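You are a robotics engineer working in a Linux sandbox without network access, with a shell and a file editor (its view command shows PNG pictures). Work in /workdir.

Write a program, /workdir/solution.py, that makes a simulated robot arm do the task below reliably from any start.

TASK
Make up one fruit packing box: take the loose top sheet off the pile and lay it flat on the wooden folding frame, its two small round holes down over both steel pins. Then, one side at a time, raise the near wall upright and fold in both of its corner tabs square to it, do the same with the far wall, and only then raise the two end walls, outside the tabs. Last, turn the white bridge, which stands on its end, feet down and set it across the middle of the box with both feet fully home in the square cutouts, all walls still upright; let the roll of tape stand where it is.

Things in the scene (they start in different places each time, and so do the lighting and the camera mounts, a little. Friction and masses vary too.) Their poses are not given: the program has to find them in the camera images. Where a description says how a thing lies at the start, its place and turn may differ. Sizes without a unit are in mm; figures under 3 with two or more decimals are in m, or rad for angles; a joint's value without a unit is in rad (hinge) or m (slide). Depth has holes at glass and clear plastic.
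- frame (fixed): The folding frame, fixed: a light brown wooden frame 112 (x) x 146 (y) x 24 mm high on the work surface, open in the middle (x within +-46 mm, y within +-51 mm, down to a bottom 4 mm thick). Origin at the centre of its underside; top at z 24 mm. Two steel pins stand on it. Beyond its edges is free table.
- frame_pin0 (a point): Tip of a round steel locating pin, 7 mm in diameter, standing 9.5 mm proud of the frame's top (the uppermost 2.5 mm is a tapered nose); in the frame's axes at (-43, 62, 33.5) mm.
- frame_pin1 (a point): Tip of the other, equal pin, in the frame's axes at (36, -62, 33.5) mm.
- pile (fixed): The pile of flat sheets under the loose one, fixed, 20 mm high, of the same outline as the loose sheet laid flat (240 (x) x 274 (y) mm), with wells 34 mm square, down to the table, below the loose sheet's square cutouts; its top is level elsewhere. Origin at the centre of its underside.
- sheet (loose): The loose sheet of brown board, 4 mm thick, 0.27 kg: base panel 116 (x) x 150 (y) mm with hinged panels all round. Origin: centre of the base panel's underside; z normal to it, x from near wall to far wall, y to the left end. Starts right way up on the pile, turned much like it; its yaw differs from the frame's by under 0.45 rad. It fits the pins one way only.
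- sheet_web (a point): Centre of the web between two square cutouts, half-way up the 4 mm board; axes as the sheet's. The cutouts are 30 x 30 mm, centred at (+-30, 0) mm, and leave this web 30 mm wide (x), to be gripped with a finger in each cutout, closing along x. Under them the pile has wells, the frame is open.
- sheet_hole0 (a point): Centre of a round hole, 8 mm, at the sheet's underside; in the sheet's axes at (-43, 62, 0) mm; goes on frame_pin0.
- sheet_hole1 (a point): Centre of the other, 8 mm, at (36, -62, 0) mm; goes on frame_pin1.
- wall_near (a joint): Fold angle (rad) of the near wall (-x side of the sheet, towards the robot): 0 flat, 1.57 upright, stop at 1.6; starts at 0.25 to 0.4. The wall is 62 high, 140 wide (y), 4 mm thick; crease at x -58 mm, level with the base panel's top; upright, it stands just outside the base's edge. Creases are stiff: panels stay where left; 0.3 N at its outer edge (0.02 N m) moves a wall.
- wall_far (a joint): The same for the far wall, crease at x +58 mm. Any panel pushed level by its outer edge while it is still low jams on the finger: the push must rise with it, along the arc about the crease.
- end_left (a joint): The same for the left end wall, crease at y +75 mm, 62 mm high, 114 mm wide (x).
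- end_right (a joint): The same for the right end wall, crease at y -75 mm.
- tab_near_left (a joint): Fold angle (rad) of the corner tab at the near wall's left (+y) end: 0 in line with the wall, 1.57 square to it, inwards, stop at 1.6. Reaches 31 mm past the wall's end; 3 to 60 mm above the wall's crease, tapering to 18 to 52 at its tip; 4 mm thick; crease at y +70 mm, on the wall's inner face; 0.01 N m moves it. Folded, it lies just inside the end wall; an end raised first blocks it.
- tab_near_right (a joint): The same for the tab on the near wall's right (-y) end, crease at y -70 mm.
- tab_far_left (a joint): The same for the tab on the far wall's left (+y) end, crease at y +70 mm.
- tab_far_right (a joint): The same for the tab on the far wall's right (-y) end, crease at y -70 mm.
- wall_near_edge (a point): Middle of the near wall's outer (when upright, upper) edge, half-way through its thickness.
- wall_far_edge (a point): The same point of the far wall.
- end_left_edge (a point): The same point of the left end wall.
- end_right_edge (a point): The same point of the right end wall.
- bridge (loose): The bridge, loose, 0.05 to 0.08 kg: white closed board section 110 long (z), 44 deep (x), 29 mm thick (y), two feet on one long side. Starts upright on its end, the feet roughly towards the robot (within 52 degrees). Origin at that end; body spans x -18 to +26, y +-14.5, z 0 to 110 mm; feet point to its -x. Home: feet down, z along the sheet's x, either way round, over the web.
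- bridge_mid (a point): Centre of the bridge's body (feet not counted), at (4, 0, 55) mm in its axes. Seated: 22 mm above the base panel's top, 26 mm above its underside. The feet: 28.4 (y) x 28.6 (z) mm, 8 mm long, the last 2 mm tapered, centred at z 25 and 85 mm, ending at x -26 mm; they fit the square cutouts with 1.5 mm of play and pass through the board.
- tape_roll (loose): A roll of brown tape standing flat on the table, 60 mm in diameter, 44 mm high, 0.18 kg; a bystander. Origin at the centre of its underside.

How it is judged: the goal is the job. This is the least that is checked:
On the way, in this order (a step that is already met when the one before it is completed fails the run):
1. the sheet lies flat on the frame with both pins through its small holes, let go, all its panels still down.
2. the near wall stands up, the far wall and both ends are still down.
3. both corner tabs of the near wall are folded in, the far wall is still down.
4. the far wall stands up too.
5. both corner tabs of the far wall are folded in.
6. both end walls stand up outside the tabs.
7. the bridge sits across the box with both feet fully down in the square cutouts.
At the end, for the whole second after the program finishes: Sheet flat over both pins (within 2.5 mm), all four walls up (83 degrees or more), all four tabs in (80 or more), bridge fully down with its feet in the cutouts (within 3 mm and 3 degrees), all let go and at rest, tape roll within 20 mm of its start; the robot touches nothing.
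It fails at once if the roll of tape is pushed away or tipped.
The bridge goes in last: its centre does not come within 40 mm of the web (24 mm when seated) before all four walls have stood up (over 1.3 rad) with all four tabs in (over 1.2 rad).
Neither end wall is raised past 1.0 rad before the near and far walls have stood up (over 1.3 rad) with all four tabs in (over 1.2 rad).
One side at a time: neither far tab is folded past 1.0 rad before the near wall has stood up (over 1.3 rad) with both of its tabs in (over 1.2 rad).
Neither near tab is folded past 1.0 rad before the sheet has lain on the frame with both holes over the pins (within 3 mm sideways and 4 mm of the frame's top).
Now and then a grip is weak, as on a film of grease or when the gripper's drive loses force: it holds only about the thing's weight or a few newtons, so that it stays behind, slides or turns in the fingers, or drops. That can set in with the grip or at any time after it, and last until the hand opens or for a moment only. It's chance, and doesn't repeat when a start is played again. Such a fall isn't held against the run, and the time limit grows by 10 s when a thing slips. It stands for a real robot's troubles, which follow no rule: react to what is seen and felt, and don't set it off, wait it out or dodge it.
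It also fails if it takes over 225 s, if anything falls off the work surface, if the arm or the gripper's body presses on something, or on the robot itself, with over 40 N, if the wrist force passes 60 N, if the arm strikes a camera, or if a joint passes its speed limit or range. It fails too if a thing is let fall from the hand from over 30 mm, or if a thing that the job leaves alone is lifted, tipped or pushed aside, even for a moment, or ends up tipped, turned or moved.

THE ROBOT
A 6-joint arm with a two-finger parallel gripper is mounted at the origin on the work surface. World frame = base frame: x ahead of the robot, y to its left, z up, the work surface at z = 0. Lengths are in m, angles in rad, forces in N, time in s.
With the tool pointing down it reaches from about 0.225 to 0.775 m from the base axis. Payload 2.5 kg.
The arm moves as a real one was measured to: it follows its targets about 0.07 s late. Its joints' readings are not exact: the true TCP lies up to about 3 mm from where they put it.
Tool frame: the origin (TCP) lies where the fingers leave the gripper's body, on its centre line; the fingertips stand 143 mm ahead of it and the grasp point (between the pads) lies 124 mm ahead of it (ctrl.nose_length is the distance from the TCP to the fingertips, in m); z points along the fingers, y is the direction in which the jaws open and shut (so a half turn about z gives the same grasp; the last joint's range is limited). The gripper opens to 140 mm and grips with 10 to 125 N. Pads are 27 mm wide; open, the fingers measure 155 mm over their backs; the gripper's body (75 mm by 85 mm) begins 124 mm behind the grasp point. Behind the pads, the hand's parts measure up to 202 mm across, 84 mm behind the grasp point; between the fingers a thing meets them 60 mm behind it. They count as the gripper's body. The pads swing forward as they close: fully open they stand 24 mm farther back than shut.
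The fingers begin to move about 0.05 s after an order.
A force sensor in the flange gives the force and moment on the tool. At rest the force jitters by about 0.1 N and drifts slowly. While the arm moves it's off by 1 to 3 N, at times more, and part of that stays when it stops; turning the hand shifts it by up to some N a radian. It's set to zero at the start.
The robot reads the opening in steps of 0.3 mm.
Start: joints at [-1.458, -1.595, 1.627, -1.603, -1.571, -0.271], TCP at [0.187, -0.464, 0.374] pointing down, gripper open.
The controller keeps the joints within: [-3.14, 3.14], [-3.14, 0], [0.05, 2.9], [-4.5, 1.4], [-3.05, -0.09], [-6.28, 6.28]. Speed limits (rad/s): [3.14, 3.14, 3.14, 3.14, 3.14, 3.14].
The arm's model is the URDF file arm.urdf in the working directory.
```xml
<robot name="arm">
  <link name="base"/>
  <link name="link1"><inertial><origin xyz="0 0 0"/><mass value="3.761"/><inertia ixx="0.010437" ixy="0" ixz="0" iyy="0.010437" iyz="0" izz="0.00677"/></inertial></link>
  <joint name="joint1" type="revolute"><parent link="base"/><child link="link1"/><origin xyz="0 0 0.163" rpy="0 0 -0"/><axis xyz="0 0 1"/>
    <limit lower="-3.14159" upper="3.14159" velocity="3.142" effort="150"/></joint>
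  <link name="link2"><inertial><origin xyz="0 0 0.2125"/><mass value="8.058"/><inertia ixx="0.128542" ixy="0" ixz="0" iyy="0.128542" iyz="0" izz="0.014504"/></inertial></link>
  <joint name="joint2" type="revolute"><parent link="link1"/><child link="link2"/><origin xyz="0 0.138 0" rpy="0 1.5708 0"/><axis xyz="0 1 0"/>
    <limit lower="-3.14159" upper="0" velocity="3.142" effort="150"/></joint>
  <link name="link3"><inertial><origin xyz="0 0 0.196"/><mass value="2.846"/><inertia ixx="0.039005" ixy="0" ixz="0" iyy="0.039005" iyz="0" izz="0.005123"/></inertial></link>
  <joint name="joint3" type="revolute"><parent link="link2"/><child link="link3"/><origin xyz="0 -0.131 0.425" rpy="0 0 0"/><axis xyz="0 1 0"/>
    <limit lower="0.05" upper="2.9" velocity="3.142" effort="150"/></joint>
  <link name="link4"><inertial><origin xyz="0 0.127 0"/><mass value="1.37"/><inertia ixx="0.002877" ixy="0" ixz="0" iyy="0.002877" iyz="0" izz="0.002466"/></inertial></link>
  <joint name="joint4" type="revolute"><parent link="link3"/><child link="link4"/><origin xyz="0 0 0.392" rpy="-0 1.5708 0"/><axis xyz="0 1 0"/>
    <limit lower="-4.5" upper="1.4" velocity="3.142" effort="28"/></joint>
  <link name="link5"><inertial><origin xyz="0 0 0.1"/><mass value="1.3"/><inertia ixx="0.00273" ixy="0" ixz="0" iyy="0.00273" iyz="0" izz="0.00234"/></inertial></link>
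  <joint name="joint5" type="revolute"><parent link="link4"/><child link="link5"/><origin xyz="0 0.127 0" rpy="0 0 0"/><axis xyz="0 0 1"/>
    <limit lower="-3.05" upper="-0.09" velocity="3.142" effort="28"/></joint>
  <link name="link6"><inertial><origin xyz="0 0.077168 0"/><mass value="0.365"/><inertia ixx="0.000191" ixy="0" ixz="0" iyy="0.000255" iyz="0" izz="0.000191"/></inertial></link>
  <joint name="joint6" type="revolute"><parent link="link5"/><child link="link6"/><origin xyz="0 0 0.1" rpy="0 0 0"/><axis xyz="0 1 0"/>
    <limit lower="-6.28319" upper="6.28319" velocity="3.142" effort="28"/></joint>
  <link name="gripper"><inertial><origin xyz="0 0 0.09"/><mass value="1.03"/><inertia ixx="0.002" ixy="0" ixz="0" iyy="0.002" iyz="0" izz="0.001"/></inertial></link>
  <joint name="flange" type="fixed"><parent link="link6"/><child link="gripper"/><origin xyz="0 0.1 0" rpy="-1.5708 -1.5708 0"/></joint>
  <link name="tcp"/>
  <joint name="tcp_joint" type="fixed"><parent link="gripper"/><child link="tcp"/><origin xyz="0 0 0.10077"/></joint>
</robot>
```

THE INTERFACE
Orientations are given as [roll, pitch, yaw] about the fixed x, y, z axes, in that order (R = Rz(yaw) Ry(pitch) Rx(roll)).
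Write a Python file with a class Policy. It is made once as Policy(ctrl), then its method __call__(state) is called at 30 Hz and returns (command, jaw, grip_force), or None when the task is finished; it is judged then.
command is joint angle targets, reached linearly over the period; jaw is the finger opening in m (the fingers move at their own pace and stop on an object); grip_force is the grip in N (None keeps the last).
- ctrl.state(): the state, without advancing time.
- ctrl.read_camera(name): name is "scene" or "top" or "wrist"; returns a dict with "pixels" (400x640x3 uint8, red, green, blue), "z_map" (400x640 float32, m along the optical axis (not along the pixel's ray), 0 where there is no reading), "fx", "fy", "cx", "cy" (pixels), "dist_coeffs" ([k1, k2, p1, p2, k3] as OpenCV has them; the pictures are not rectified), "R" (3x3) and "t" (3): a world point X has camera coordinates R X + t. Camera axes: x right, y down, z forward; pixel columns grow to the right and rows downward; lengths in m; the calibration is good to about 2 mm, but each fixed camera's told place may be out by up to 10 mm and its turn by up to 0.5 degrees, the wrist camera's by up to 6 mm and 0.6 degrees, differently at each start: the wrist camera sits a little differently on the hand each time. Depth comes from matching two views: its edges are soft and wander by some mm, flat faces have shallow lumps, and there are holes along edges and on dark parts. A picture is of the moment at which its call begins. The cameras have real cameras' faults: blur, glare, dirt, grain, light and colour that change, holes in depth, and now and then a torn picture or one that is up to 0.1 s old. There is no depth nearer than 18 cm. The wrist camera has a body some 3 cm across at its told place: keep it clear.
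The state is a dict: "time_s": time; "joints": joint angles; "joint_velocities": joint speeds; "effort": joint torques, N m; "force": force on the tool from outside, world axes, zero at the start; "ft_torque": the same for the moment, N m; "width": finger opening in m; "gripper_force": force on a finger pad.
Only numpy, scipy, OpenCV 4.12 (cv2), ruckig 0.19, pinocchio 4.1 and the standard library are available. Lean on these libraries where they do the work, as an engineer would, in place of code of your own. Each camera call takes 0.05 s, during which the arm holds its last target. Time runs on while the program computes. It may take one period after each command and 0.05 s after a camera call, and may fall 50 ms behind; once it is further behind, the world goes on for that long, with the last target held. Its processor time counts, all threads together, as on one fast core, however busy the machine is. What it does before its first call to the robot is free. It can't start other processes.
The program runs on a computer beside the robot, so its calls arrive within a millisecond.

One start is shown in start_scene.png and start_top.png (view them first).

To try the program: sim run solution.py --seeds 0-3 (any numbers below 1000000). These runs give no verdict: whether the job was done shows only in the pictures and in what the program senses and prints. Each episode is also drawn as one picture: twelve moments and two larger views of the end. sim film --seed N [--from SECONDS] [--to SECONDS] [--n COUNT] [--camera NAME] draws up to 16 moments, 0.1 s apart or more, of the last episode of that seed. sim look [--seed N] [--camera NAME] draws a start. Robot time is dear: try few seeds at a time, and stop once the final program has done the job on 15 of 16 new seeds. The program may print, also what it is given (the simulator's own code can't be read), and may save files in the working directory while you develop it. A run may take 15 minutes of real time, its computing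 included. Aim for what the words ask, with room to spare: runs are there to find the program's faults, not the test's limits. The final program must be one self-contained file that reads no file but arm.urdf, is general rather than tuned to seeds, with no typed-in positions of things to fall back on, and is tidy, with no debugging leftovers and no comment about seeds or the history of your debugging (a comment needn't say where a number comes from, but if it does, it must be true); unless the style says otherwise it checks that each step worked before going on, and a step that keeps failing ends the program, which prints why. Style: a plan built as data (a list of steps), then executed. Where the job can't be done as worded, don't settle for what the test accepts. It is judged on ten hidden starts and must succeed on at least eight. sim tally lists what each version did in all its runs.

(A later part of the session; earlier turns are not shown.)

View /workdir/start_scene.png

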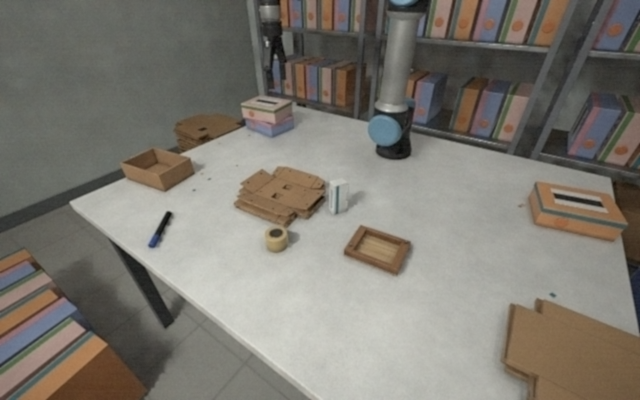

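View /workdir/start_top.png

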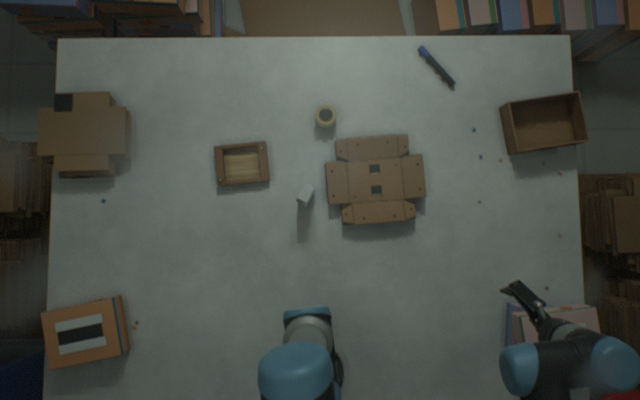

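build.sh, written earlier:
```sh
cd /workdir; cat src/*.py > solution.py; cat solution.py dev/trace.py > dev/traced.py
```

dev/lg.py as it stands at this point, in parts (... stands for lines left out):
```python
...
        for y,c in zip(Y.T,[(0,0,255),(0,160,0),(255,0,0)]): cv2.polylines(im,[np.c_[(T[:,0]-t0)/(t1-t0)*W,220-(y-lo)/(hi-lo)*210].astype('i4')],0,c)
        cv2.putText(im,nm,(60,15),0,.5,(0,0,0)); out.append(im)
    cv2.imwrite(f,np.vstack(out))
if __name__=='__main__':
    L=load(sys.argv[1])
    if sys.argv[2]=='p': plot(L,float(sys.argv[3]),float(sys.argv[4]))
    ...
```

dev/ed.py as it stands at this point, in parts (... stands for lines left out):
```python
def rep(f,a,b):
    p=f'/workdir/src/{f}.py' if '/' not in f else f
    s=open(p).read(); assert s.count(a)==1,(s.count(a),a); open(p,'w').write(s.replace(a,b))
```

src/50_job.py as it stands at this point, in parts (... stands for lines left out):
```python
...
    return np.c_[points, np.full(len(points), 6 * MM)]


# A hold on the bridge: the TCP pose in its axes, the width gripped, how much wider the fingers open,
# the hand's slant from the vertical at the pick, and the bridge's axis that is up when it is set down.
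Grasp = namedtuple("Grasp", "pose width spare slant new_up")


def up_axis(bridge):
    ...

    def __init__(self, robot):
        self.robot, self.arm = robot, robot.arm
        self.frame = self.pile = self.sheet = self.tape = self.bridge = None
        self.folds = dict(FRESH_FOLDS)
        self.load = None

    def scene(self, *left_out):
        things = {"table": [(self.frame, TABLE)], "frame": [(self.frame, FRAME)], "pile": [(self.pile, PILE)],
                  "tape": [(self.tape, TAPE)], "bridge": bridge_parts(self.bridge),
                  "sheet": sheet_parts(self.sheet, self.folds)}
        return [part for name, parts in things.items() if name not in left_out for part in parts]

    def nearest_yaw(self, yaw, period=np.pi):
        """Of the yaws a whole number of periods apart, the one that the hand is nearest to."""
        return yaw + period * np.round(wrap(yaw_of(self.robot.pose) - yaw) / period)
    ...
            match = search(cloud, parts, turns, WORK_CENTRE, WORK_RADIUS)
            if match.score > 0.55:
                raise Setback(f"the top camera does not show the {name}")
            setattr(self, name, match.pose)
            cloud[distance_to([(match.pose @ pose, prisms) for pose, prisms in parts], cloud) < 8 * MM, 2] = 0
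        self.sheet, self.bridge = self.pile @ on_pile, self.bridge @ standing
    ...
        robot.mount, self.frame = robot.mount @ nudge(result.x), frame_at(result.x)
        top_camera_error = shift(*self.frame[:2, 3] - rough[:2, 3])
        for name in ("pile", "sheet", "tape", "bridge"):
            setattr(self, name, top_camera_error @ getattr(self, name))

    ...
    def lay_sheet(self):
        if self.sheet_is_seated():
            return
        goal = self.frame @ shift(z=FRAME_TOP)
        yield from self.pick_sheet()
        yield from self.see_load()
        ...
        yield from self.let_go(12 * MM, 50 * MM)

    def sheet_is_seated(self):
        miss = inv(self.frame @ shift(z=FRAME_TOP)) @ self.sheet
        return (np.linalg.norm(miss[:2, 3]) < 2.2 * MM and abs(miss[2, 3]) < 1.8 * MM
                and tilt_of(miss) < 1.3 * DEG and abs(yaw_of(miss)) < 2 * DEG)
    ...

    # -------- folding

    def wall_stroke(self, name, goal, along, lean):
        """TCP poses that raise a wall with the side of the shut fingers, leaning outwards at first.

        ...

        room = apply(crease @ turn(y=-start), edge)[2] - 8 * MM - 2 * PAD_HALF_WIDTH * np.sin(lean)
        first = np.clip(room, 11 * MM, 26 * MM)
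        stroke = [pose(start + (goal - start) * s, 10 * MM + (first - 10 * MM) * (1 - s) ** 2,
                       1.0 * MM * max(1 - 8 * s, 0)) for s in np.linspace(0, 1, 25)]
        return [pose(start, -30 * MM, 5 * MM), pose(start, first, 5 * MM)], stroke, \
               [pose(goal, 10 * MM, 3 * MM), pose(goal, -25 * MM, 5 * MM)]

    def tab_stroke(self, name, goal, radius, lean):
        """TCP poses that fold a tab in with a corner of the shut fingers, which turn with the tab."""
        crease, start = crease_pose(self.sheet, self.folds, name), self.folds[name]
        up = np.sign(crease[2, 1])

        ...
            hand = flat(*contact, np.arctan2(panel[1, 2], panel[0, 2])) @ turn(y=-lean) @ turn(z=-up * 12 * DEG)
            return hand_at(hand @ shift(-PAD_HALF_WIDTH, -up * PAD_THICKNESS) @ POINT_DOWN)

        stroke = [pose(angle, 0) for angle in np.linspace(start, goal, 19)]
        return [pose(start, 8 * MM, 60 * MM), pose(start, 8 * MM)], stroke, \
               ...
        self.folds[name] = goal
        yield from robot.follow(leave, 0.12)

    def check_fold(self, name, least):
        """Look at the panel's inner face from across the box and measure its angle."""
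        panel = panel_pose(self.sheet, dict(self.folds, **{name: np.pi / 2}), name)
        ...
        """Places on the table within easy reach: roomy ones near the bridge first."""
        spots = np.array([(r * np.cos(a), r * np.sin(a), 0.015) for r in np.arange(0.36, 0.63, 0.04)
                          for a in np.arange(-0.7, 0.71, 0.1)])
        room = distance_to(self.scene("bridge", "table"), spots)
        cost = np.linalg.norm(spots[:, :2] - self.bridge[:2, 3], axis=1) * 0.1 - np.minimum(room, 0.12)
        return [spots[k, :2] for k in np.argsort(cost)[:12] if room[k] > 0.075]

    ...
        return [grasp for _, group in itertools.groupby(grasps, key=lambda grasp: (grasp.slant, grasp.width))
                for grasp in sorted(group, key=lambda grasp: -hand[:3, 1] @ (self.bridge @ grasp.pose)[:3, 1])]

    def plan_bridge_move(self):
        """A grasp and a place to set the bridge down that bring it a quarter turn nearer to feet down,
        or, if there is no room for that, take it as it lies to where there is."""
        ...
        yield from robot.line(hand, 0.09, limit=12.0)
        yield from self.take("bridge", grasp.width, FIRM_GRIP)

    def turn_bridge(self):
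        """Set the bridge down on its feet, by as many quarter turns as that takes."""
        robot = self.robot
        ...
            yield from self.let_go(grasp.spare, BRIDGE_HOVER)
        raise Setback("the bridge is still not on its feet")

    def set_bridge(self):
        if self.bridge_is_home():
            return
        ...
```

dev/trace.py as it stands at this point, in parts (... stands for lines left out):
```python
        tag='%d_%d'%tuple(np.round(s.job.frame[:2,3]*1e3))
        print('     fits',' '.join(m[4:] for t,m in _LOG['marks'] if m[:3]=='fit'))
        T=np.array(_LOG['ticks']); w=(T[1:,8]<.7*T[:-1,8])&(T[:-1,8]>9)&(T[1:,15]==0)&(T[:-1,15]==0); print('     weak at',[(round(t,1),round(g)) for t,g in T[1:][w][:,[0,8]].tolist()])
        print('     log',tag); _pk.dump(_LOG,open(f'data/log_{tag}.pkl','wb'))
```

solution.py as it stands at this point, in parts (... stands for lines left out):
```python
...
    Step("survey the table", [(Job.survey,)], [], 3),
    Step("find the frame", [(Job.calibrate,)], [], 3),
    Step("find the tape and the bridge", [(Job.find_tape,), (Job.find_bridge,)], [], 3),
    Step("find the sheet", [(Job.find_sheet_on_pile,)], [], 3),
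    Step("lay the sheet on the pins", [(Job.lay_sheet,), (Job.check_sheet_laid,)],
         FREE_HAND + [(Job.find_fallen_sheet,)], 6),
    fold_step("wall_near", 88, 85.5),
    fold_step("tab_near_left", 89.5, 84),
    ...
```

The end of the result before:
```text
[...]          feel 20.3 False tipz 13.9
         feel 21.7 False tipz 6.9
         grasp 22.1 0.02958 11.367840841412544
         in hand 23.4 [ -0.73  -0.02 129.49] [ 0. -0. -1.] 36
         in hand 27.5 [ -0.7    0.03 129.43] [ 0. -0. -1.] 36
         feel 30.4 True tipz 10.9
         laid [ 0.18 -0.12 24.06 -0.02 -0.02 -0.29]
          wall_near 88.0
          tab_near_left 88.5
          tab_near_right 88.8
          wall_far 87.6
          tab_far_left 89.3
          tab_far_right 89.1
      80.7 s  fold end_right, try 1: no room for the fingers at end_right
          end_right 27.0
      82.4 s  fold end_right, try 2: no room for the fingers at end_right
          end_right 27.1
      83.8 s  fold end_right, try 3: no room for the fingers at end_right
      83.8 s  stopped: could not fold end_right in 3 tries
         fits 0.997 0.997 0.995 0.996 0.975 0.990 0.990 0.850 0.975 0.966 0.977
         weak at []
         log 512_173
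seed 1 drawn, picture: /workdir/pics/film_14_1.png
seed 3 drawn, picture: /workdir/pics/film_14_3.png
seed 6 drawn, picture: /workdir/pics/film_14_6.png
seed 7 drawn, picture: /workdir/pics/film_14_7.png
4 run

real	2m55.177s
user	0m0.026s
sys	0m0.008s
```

```bash
cd /workdir; python3 dev/lg.py 512_173 v 6 9 10 17; python3 dev/lg.py 526_-241 p 17 40;  python3 - <<'E'
exec(open('dev/lg.py').read().split("if __name__")[0])
L=load('512_173'); j=getjob(L,12); print(apply(inv(j.frame),corners_of(bridge_parts(j.bridge)))[:8]*1e3, (inv(j.frame)@j.tape)[:3,3]); print([round(v['folds']['end_right'],2) for v in L['views']])
E
```

View /workdir/m.png

View /workdir/m2.png

```text
[[ -27.52 -161.28  110.17]
 [ -27.76 -161.1     0.17]
 [ -18.31 -133.68    0.2 ]
 [ -18.07 -133.86  110.2 ]
 [  14.08 -175.61  110.06]
 [  13.84 -175.44    0.06]
 [  23.29 -148.02    0.09]
 [  23.53 -148.2   110.09]] [ 0.13 -0.16 -0.  ]
[0.3, 0.3, 0.3, 0.3, 0.3, 0.3, 0.3, 0.3, np.float64(0.4), np.float64(0.4), np.float64(0.4), np.float64(0.47), np.float64(0.47), np.float64(0.47), np.float64(0.47), np.float64(0.47), np.float64(0.47), np.float64(0.47), 0.47]
```

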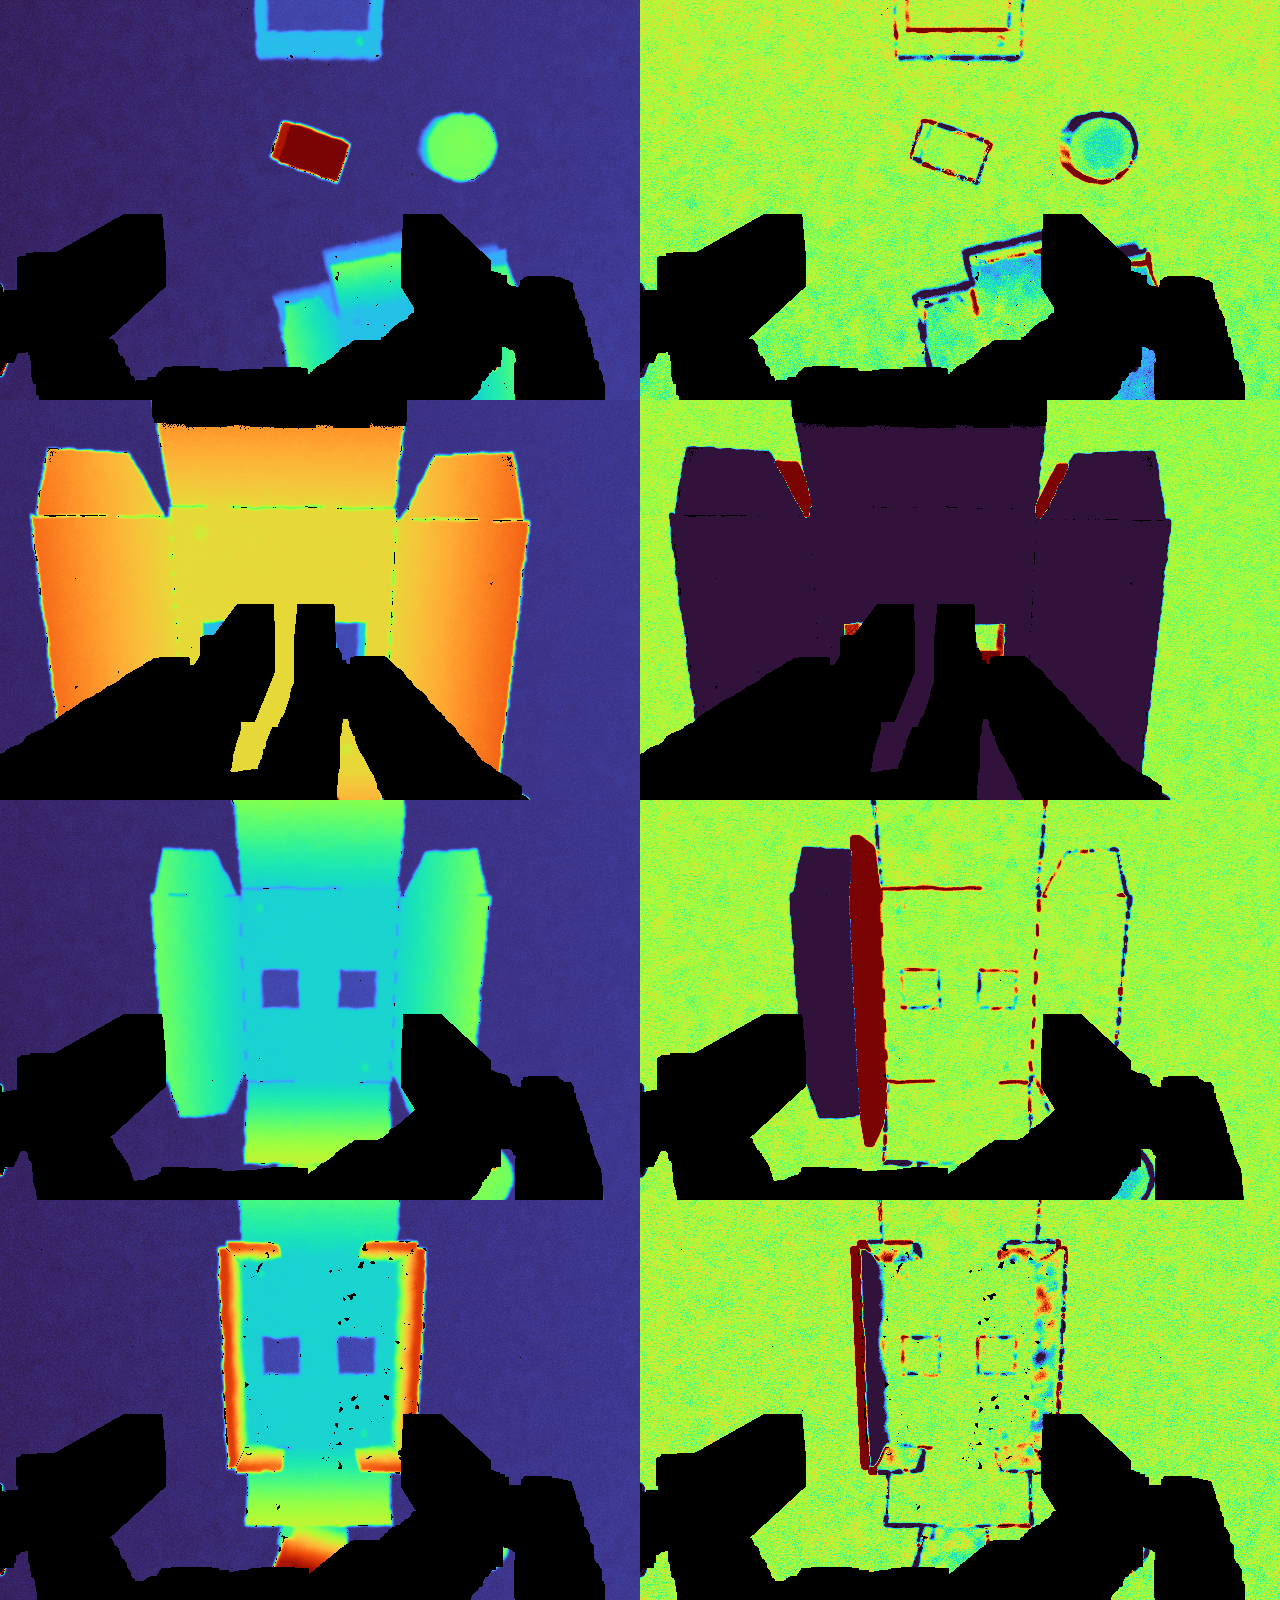

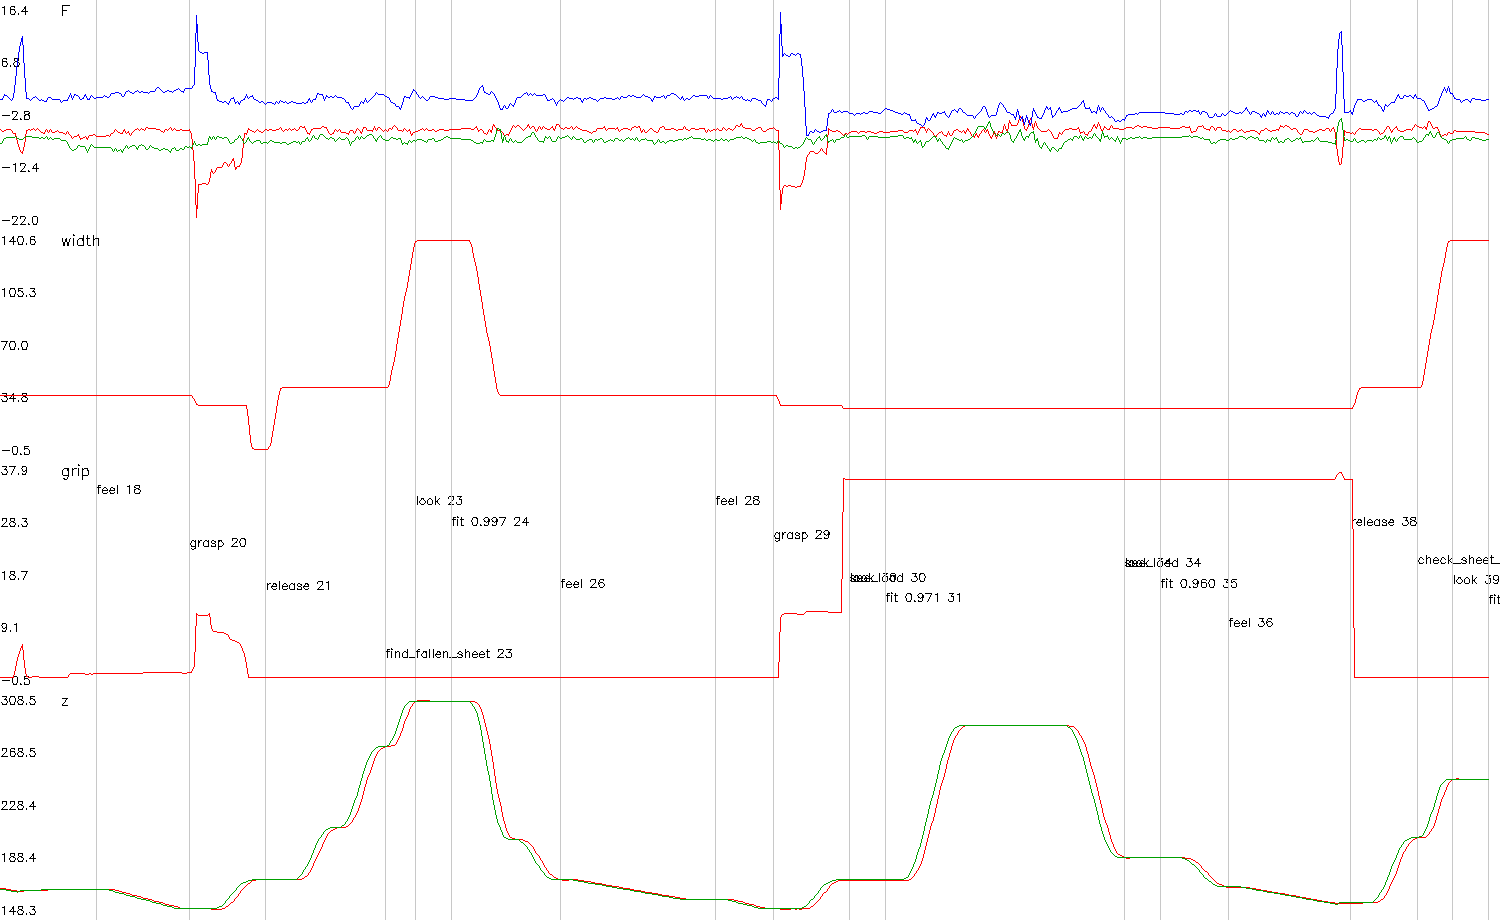

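```bash
cd /workdir; python3 - <<'E'
import sys,re; sys.path.insert(0,'dev')
from ed import rep
def between(f,a,b,new):
    p=f'src/{f}.py'; s=open(p).read(); i=s.index(a); j=s.index(b,i) if b else len(s); open(p,'w').write(s[:i]+new+s[j:])
s=open('src/50_job.py').read()
i=s.index('    def wall_stroke('); j=s.index('    def fold(')
body=s[i:j]; s=s[:i]+s[j:]
body='\n'.join(l[4:] for l in body.split('\n')).replace('(self, name,','(sheet, folds, name,').replace('self.sheet','sheet').replace('self.folds','folds').replace('\ndef tab_stroke','\n\ndef tab_stroke')
body=body.replace('''    return [pose(start, -30 * MM, 5 * MM), pose(start, first, 5 * MM)], stroke, \\
           [pose(goal, 10 * MM, 3 * MM), pose(goal, -25 * MM, 5 * MM)]''','''    return Stroke([pose(start, -30 * MM, 5 * MM), pose(start, first, 5 * MM)], stroke,
                  [pose(goal, 10 * MM, 3 * MM), pose(goal, -25 * MM, 5 * MM)])''').replace('''    return [pose(start, 8 * MM, 60 * MM), pose(start, 8 * MM)], stroke, \\
           [pose(goal, 4 * MM), pose(goal, 6 * MM, 60 * MM)]''','''    return Stroke([pose(start, 8 * MM, 60 * MM), pose(start, 8 * MM)], stroke,
                  [pose(goal, 4 * MM), pose(goal, 6 * MM, 60 * MM)])''').replace('stroke = [','push = [').replace(', stroke,',', push,')
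body=body.replace('''                   1.0 * MM * max''','''                 1.0 * MM * max''')
s=s.replace('# A hold on the bridge:','# The TCP poses that fold a panel: coming in, pushing, and drawing away.\nStroke = namedtuple("Stroke", "approach push leave")\n\n\n'+body.rstrip()+'\n\n\n# A hold on the bridge:')
open('src/50_job.py','w').write(s)
between('50_job','    def fold(','    def check_fold(','''    def best_stroke(self, sheet, name, goal):
        """The first stroke with ample room, or else the roomiest, and its clearance."""
        if name in WALLS:
            strokes = (wall_stroke(sheet, self.folds, name, goal, along * MM, lean * DEG)
                       for lean in (20, 10, 0) for along in (0, 22, -22, 47, -47))
        else:
            strokes = (tab_stroke(sheet, self.folds, name, goal, radius * MM, lean * DEG)
                       for radius in (25, 18) for lean in (7, 0))
        spheres, obstacles, rated = hand_spheres(0.0), self.scene("sheet", "table"), []
        for stroke in strokes:
            path = stroke.approach + stroke.push[::3] + stroke.leave
            rated.append((stroke, self.arm.path_clearance(path, self.robot.joints, spheres, obstacles)))
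            if rated[-1][1] > 10 * MM:
                break
        return max(rated, key=lambda entry: entry[1])

    def fold(self, name, goal):
        robot = self.robot
        stroke, room = self.best_stroke(self.sheet, name, goal)
        if room < 1 * MM:
            raise Setback(f"there is no room for the fingers at {name}")
        robot.grip = FIRM_GRIP
        yield from robot.travel(stroke.approach[0], self.scene(), 0.0)
        yield from robot.line(stroke.approach[1], 0.12, limit=12.0)
        yield from robot.line(stroke.push[0], 0.04, limit=12.0)
        yield from robot.follow(stroke.push[1:], 0.06 if name in WALLS else 0.14, limit=12.0)
        yield from robot.wait(0.1)
        self.folds[name] = goal
        yield from robot.follow(stroke.leave, 0.15)

''')
rep('50_job','''        room = distance_to(self.scene("bridge", "table"), spots)
''','''        taken = self.scene("bridge", "table") + sheet_parts(self.sheet_goal, self.folds)
        room = distance_to(taken, spots)
''')
rep('50_job','''    def nearest_yaw(''','''    @property
    def sheet_goal(self):
        return self.frame @ shift(z=FRAME_TOP)

    def nearest_yaw(''')
rep('50_job','goal = self.frame @ shift(z=FRAME_TOP)','goal = self.sheet_goal')
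rep('50_job','inv(self.frame @ shift(z=FRAME_TOP))','inv(self.sheet_goal)')
between('50_job','    def plan_bridge_move(','            closing = ','''    def plan_bridge_move(self, grasps):
        """The first of the grasps that has room, and a place to set the bridge down from which it can go on."""
        spots = self.free_spots()
        for grasp in self.usable_grasps(self.bridge, self.least_turn_first(grasps)):
''')
between('50_job','    def turn_bridge(','    def set_bridge(','''    def move_bridge(self, grasps):
        robot = self.robot
        grasp, place = self.plan_bridge_move(grasps)
        yield from self.pick_bridge(grasp)
        yield from self.carry(shift(z=28 * MM) @ place)
        self.load = self.load._replace(refuge=place @ grasp.pose)
        yield from robot.line(shift(z=12 * MM) @ place @ grasp.pose, 0.04, limit=8.0)
        yield from robot.feel(17 * MM, speed=0.012)
        yield from self.let_go(grasp.spare, BRIDGE_HOVER)

    def bridge_is_in_the_way(self):
        """Whether the sheet would brush the bridge on its way down, or the fingers when they raise an end wall."""
        outline = spheres_over(bridge_parts(self.bridge))[:, :3] * (1, 1, 0) + (0, 0, PILE_TOP / 2)
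        return distance_to([(self.frame, PILE)], outline).min() < 10 * MM or any(
            self.best_stroke(self.sheet_goal, name, np.pi / 2)[1] < 5 * MM
            and np.linalg.norm((crease_pose(self.sheet_goal, self.folds, name) - self.bridge)[:2, 3]) < 0.13
            for name in ("end_left", "end_right"))

    def make_room(self):
        """Stand the bridge further off, unturned, if it is too close to the frame."""
        if self.bridge_is_in_the_way():
            yield from self.move_bridge(upright_grasps(up_axis(self.bridge)))
            yield from self.find_bridge()
            if self.bridge_is_in_the_way():
                raise Setback("the bridge is still in the way")

    def turn_bridge(self):
        """Set the bridge down on its feet, by as many quarter turns as that takes.
        Where there is no room for a slanted hold it is first moved, as it lies, to where there is."""
        for _ in range(5):
            yield from self.find_bridge()
            up = up_axis(self.bridge)
            if up[2] > 0:
                return
            yield from self.move_bridge(turning_grasps(up) + upright_grasps(up))
        raise Setback("the bridge is still not on its feet")

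''')
rep('60_plan','''    Step("find the sheet", [(Job.find_sheet_on_pile,)], [], 3),
''','''    Step("find the sheet", [(Job.find_sheet_on_pile,)], [], 3),
    Step("make room round the frame", [(Job.make_room,)], FREE_HAND + [(Job.find_bridge,)], 4),
''')
f='/workdir/dev/trace.py'
rep(f,"print('     log',tag)","""F=T[:,1:4]; J=np.linalg.norm(F[8:]-F[:-8],axis=1); J=np.minimum(J[1:],J[:-1]); ks=[]
        for k in np.argsort(-J):
            if all(abs(k-q)>30 for q in ks): ks.append(k)
            if len(ks)==3: break
        print('     jumps',[(round(float(T[k+8,0]),1),round(J[k])) for k in ks])
        print('     log',tag)""")
E
cat > dev/inject.py <<'E'


# ---- development only: open the fingers during a chosen carry, to exercise the recovery
_carry=Job.carry; _n={'k':0}
def _c(self,place):
    _n['k']+=1; k=_n['k']; r=self.robot
    g=_carry(self,place)
    start=r.pose[:2,3].copy(); end=(place@inv(self.load.in_hand))[:2,3]; n=0
    for cmd in g:
        if k in DROPS and r.lost_at is None and (n or np.linalg.norm(r.pose[:2,3]-start)>=DROPS[k]*np.linalg.norm(end-start)):
            n+=1
            if n==1: print('     INJECT',round(_t(),1),r.pose[:3,3])
            if n<9: cmd=(cmd[0],r.held_width+.008,cmd[2])
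        yield cmd
Job.carry=_c
E
sh build.sh; sim run dev/traced.py --seeds 7 | grep -v ': done'
(cat dev/traced.py dev/inject.py; echo 'DROPS={1:.5,3:.5,5:.97}') > dev/drop.py; sim run dev/drop.py --seeds 8,9 | grep -v ': done'
```

```text
seed 7: ran (144.46 s, 6.61 s of it while the program computed)
  peaks (forces smoothed over 0.04 s; joint_speed as a share of its limit): {'wrist_N': 24.34, 'joint_speed': 0.72}
  printed:
         calib [ 0.77  0.08  2.21  6.28 -2.47 -1.07 -0.06  1.54  0.51 -5.24  0.32] worst [0.92 2.41 1.05 0.41 0.13 1.21]
         bridge [494.18  19.68  55.04] [-1.  0.  0.]
         on pile [ 569.02 -215.45   -0.13   -0.22   -0.24    8.05] [-3.48 -4.89 20.   -0.   -0.   -2.42] [ 0.32  0.33  0.33  0.4  -0.01  0.   -0.   -0.01]
         grasp 19.5 0.02871 34.239251017570496
         picked slant 0
         feel 25.7 True tipz 46.6
         bridge [ 274.32 -232.14   54.92] [-1.    0.01 -0.  ]
         feel 32.9 False tipz 13.8
         feel 34.4 False tipz 6.9
         grasp 34.7 0.02958 11.35855257511139
         in hand 36.1 [ -0.71   0.02 129.48] [ 0. -0. -1.] 36
         in hand 39.5 [ -0.7    0.07 129.45] [ 0. -0. -1.] 36
         feel 42.5 True tipz 10.9
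         laid [ 0.23 -0.13 24.07 -0.   -0.01 -0.29]
          wall_near 88.0
          tab_near_left 88.6
          tab_near_right 89.9
          wall_far 87.6
          tab_far_left 89.2
          tab_far_right 88.7
          end_right 88.6
          end_left 88.4
         box [ 0.24  0.11 24.32 -0.03 -0.05 -0.36] [88.09 87.73 88.7  88.62 89.19 89.72 88.39 89.04]
         bridge [ 273.76 -232.76   55.49] [-1.   -0.01 -0.01]
         grasp 118.3 0.02813 34.22833442687988
         picked slant 45
         feel 124.8 True tipz 24.1
         bridge [ 278.02 -233.02   30.37] [ 0.   -0.01  1.  ]
         grasp 130.8 0.02784 34.529637694358826
         picked slant 0
         in hand 135.4 [  0.33  -0.04 133.8 ] [-0.  0. -1.] 34
         in hand 137.8 [  0.44   0.03 133.8 ] [-0.  0. -1.] 34
         feel 140.0 True tipz 41.5
         box [ 0.17  0.26 24.35 -0.01 -0.05 -0.32] [88.2  87.74 88.77 88.59 89.36 89.3  88.93 89.07]
         home [ 0.3  -0.05  0.09 -0.03  0.05 -0.12]
         fits 0.997 0.997 0.996 0.996 0.974 0.989 0.990 0.861 0.970 0.976 0.966 0.978 0.994 0.973 0.982 0.986 0.985 0.993 0.989
         weak at []
         jumps [(25.8, 28), (124.7, 23), (139.8, 19)]
         log 512_173
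seed 7 drawn, picture: /workdir/pics/film_15_7.png
1 run
seed 8: ran (159.82 s, 8.51 s of it while the program computed)
  peaks (forces smoothed over 0.04 s; joint_speed as a share of its limit): {'wrist_N': 17.96, 'joint_speed': 0.72}
  printed:
         calib [ 1.25 -1.95  3.14  1.98 -4.67 -6.26 -0.25  1.88 -3.83 -3.43  4.72] worst [0.47 2.1  1.74 0.43 0.48 1.17]
         bridge [476.98 -17.74  55.04] [-1.   -0.01 -0.01]
         on pile [576.92 218.88   0.17   0.    -0.3   -1.96] [-3.43 -5.57 20.   -0.    0.   -2.9 ] [ 0.27  0.37  0.31  0.29 -0.    0.   -0.   -0.  ]
         feel 18.0 False tipz 14.3
         feel 19.4 False tipz 7.2
         grasp 19.8 0.02987 11.377411656430922
         in hand 21.2 [ -0.78   0.03 129.91] [-0. -0. -1.] 36
         INJECT 23.2 [ 0.59 -0.03  0.29]
      24.9 s  lay the sheet on the pins, try 1: the sheet slipped out of the fingers
         fallen [ 597.   -104.65   32.18    9.5    -1.82  -11.57] [0.66 0.18 0.09 0.58 0.02 0.09 0.   0.37]
         feel 34.8 False tipz 26.2
         feel 35.7 False tipz 19.4
         grasp 36.0 0.029 13.670086115598679
         in hand 37.4 [  0.43  -0.18 130.15] [ 0. -0. -1.] 36
         in hand 40.4 [  0.4   -0.16 130.14] [ 0. -0. -1.] 36
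         feel 43.3 True tipz 11.2
         laid [ 0.19 -0.35 23.91 -0.07 -0.09  0.04]
          wall_near 88.5
          tab_near_left 89.6
          tab_near_right 88.6
          wall_far 88.4
          tab_far_left 89.5
          tab_far_right 89.3
          end_right 88.6
          end_left 88.9
         box [ 0.05 -0.07 23.7  -0.03 -0.05 -0.04] [88.3  88.96 88.99 88.61 89.16 89.42 90.39 86.87]
         bridge [436.2   37.24  14.46] [-0.    1.    0.01]
         grasp 111.1 0.10846 39.43240284919739
         picked slant 45
         INJECT 113.5 [ 0.44 -0.01  0.21]
     115.3 s  set the bridge, try 1: the bridge slipped out of the fingers
         bridge [386.71  58.91  14.45] [-0.01  1.    0.01]
         grasp 122.2 0.10846 39.31523144245148
         picked slant 45
         feel 128.6 True tipz 32.2
         bridge [401.81 -37.76  30.13] [-0.01 -0.02  1.  ]
         grasp 135.0 0.02784 34.37174677848816
         picked slant 0
         INJECT 137.9 [ 0.51 -0.25  0.29]
     138.6 s  set the bridge, try 2: the bridge slipped out of the fingers
         bridge [ 504.46 -245.39   57.79] [-0.    0.01  1.  ]
         box [ 0.05 -0.06 23.7  -0.05 -0.05 -0.02] [88.24 88.6  88.98 88.65 89.27 89.44 90.66 86.59]
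         bridge [ 504.24 -245.09   57.89] [-0. -0.  1.]
         grasp 147.6 0.02784 34.45875585079193
         picked slant 0
         in hand 150.6 [  0.31   0.22 133.91] [-0.  0. -1.] 34
         in hand 153.1 [  0.04   0.43 133.87] [ 0.    0.01 -1.  ] 34
         feel 155.2 True tipz 41.5
         box [ 0.13 -0.11 23.74 -0.07 -0.05 -0.06] [88.14 88.68 88.89 88.68 89.24 89.35 90.7  87.34]
         home [ -0.17  -0.34  -0.15   0.13  -0.43 179.79]
         fits 0.992 0.994 0.986 0.990 0.973 0.986 0.985 0.870 0.973 0.368 0.981 0.978 0.964 0.965 0.976 0.992 0.988 0.988 0.987 0.978 0.974 0.987 0.983 0.986 0.981 0.988 0.983
         weak at [(23.2, 0), (113.5, 0), (122.3, 17), (122.3, 9), (137.9, 0)]
         jumps [(128.4, 19), (20.0, 17), (43.2, 15)]
         log 508_-262
seed 9: ran (174.89 s, 6.97 s of it while the program computed)
  peaks (forces smoothed over 0.04 s; joint_speed as a share of its limit): {'wrist_N': 12.63, 'joint_speed': 0.72}
  printed:
         calib [-3.55 -1.6   3.37 -5.7  -1.52 -3.87 -4.02 -0.69 -0.38 -5.42  5.24] worst [0.71 2.49 1.08 0.32 0.16 0.98]
         bridge [657.57  36.54  54.92] [-1. -0.  0.]
         on pile [ 573.14 -231.76   -0.06   -0.2    -0.22   11.74] [-3.44 -2.58 20.    0.   -0.   -3.01] [ 0.37  0.4   0.37  0.3  -0.    0.01 -0.    0.01]
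         feel 18.8 False tipz 13.9
         feel 20.2 False tipz 7.0
         grasp 20.6 0.02987 11.3759089881205
         in hand 21.9 [ -0.25   0.06 129.86] [ 0. -0. -1.] 35
         INJECT 23.7 [ 0.58 -0.01  0.26]
      25.2 s  lay the sheet on the pins, try 1: the sheet slipped out of the fingers
         fallen [588.86  53.35  20.33  12.78  -4.35  -2.67] [0.84 0.07 0.   0.22 0.01 0.23 0.01 0.  ]
         feel 36.0 False tipz 14.5
         feel 36.9 False tipz 7.7
         grasp 37.2 0.029 13.648858219385147
         in hand 38.6 [ -0.01  -0.12 129.57] [ 0. -0. -1.] 36
         in hand 42.4 [  0.05   0.05 129.58] [ 0.  0. -1.] 36
         feel 45.3 True tipz 11.0
         laid [ 0.17 -0.24 24.04 -0.03 -0.04 -0.07]
          wall_near 88.4
          tab_near_left 89.1
          tab_near_right 89.0
          wall_far 88.3
          tab_far_left 89.3
          tab_far_right 89.2
          end_right 89.1
          end_left 89.1
         box [-0.73 -0.39 23.76  0.   -0.03  0.  ] [88.13 91.35 88.72 89.02 89.26 90.04 89.   88.87]
         bridge [699.29 103.64  14.23] [0.   1.   0.01]
         grasp 120.2 0.10846 40.48488736152649
         picked slant 30
     121.0 s  set the bridge, try 1: no clear way for the arm
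         feel 122.6 False tipz 11.3
         bridge [700.43 104.19  14.29] [0.   1.   0.01]
         grasp 128.9 0.10846 40.53547918796539
     129.7 s  set the bridge, try 2: the grip on the bridge has gone weak
         feel 131.3 False tipz 11.5
         bridge [701.03 104.89  14.32] [0.   1.   0.01]
         grasp 137.5 0.10846 40.5456018447876
         picked slant 30
     138.4 s  set the bridge, try 3: no clear way for the arm
         feel 140.1 True tipz 11.7
         bridge [701.86 105.58  14.31] [0.   1.   0.01]
         grasp 146.3 0.10846 40.56362271308899
         picked slant 30
     147.2 s  set the bridge, try 4: no clear way for the arm
         feel 148.8 True tipz 11.7
         bridge [702.59 106.26  14.28] [0.   1.   0.01]
         grasp 155.1 0.10846 40.5660617351532
         picked slant 30
     155.9 s  set the bridge, try 5: no clear way for the arm
         feel 157.6 True tipz 11.7
         bridge [704.28 106.29  14.34] [0.   1.   0.01]
         grasp 163.9 0.10846 40.57932257652283
         picked slant 30
     164.8 s  set the bridge, try 6: no clear way for the arm
         feel 166.4 True tipz 11.7
         bridge [704.7  107.1   14.31] [0.   1.   0.01]
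         grasp 172.8 0.10846 40.59188783168793
     173.6 s  set the bridge, try 7: the grip on the bridge has gone weak
     173.6 s  stopped: could not set the bridge in 7 tries
         fits 0.995 0.993 0.997 0.993 0.974 0.991 0.992 0.792 0.970 0.587 0.994 0.995 0.975 0.978 0.989 0.991 0.986 0.988 0.987 0.988 0.988 0.980 0.986 0.986
         weak at [(23.8, 0), (129.0, 20), (129.0, 8), (172.8, 20)]
         jumps [(45.1, 16), (20.7, 12), (13.8, 5)]
         log 518_180
seed 8 drawn, picture: /workdir/pics/film_17_8.png
seed 9 drawn, picture: /workdir/pics/film_17_9.png
2 run
```

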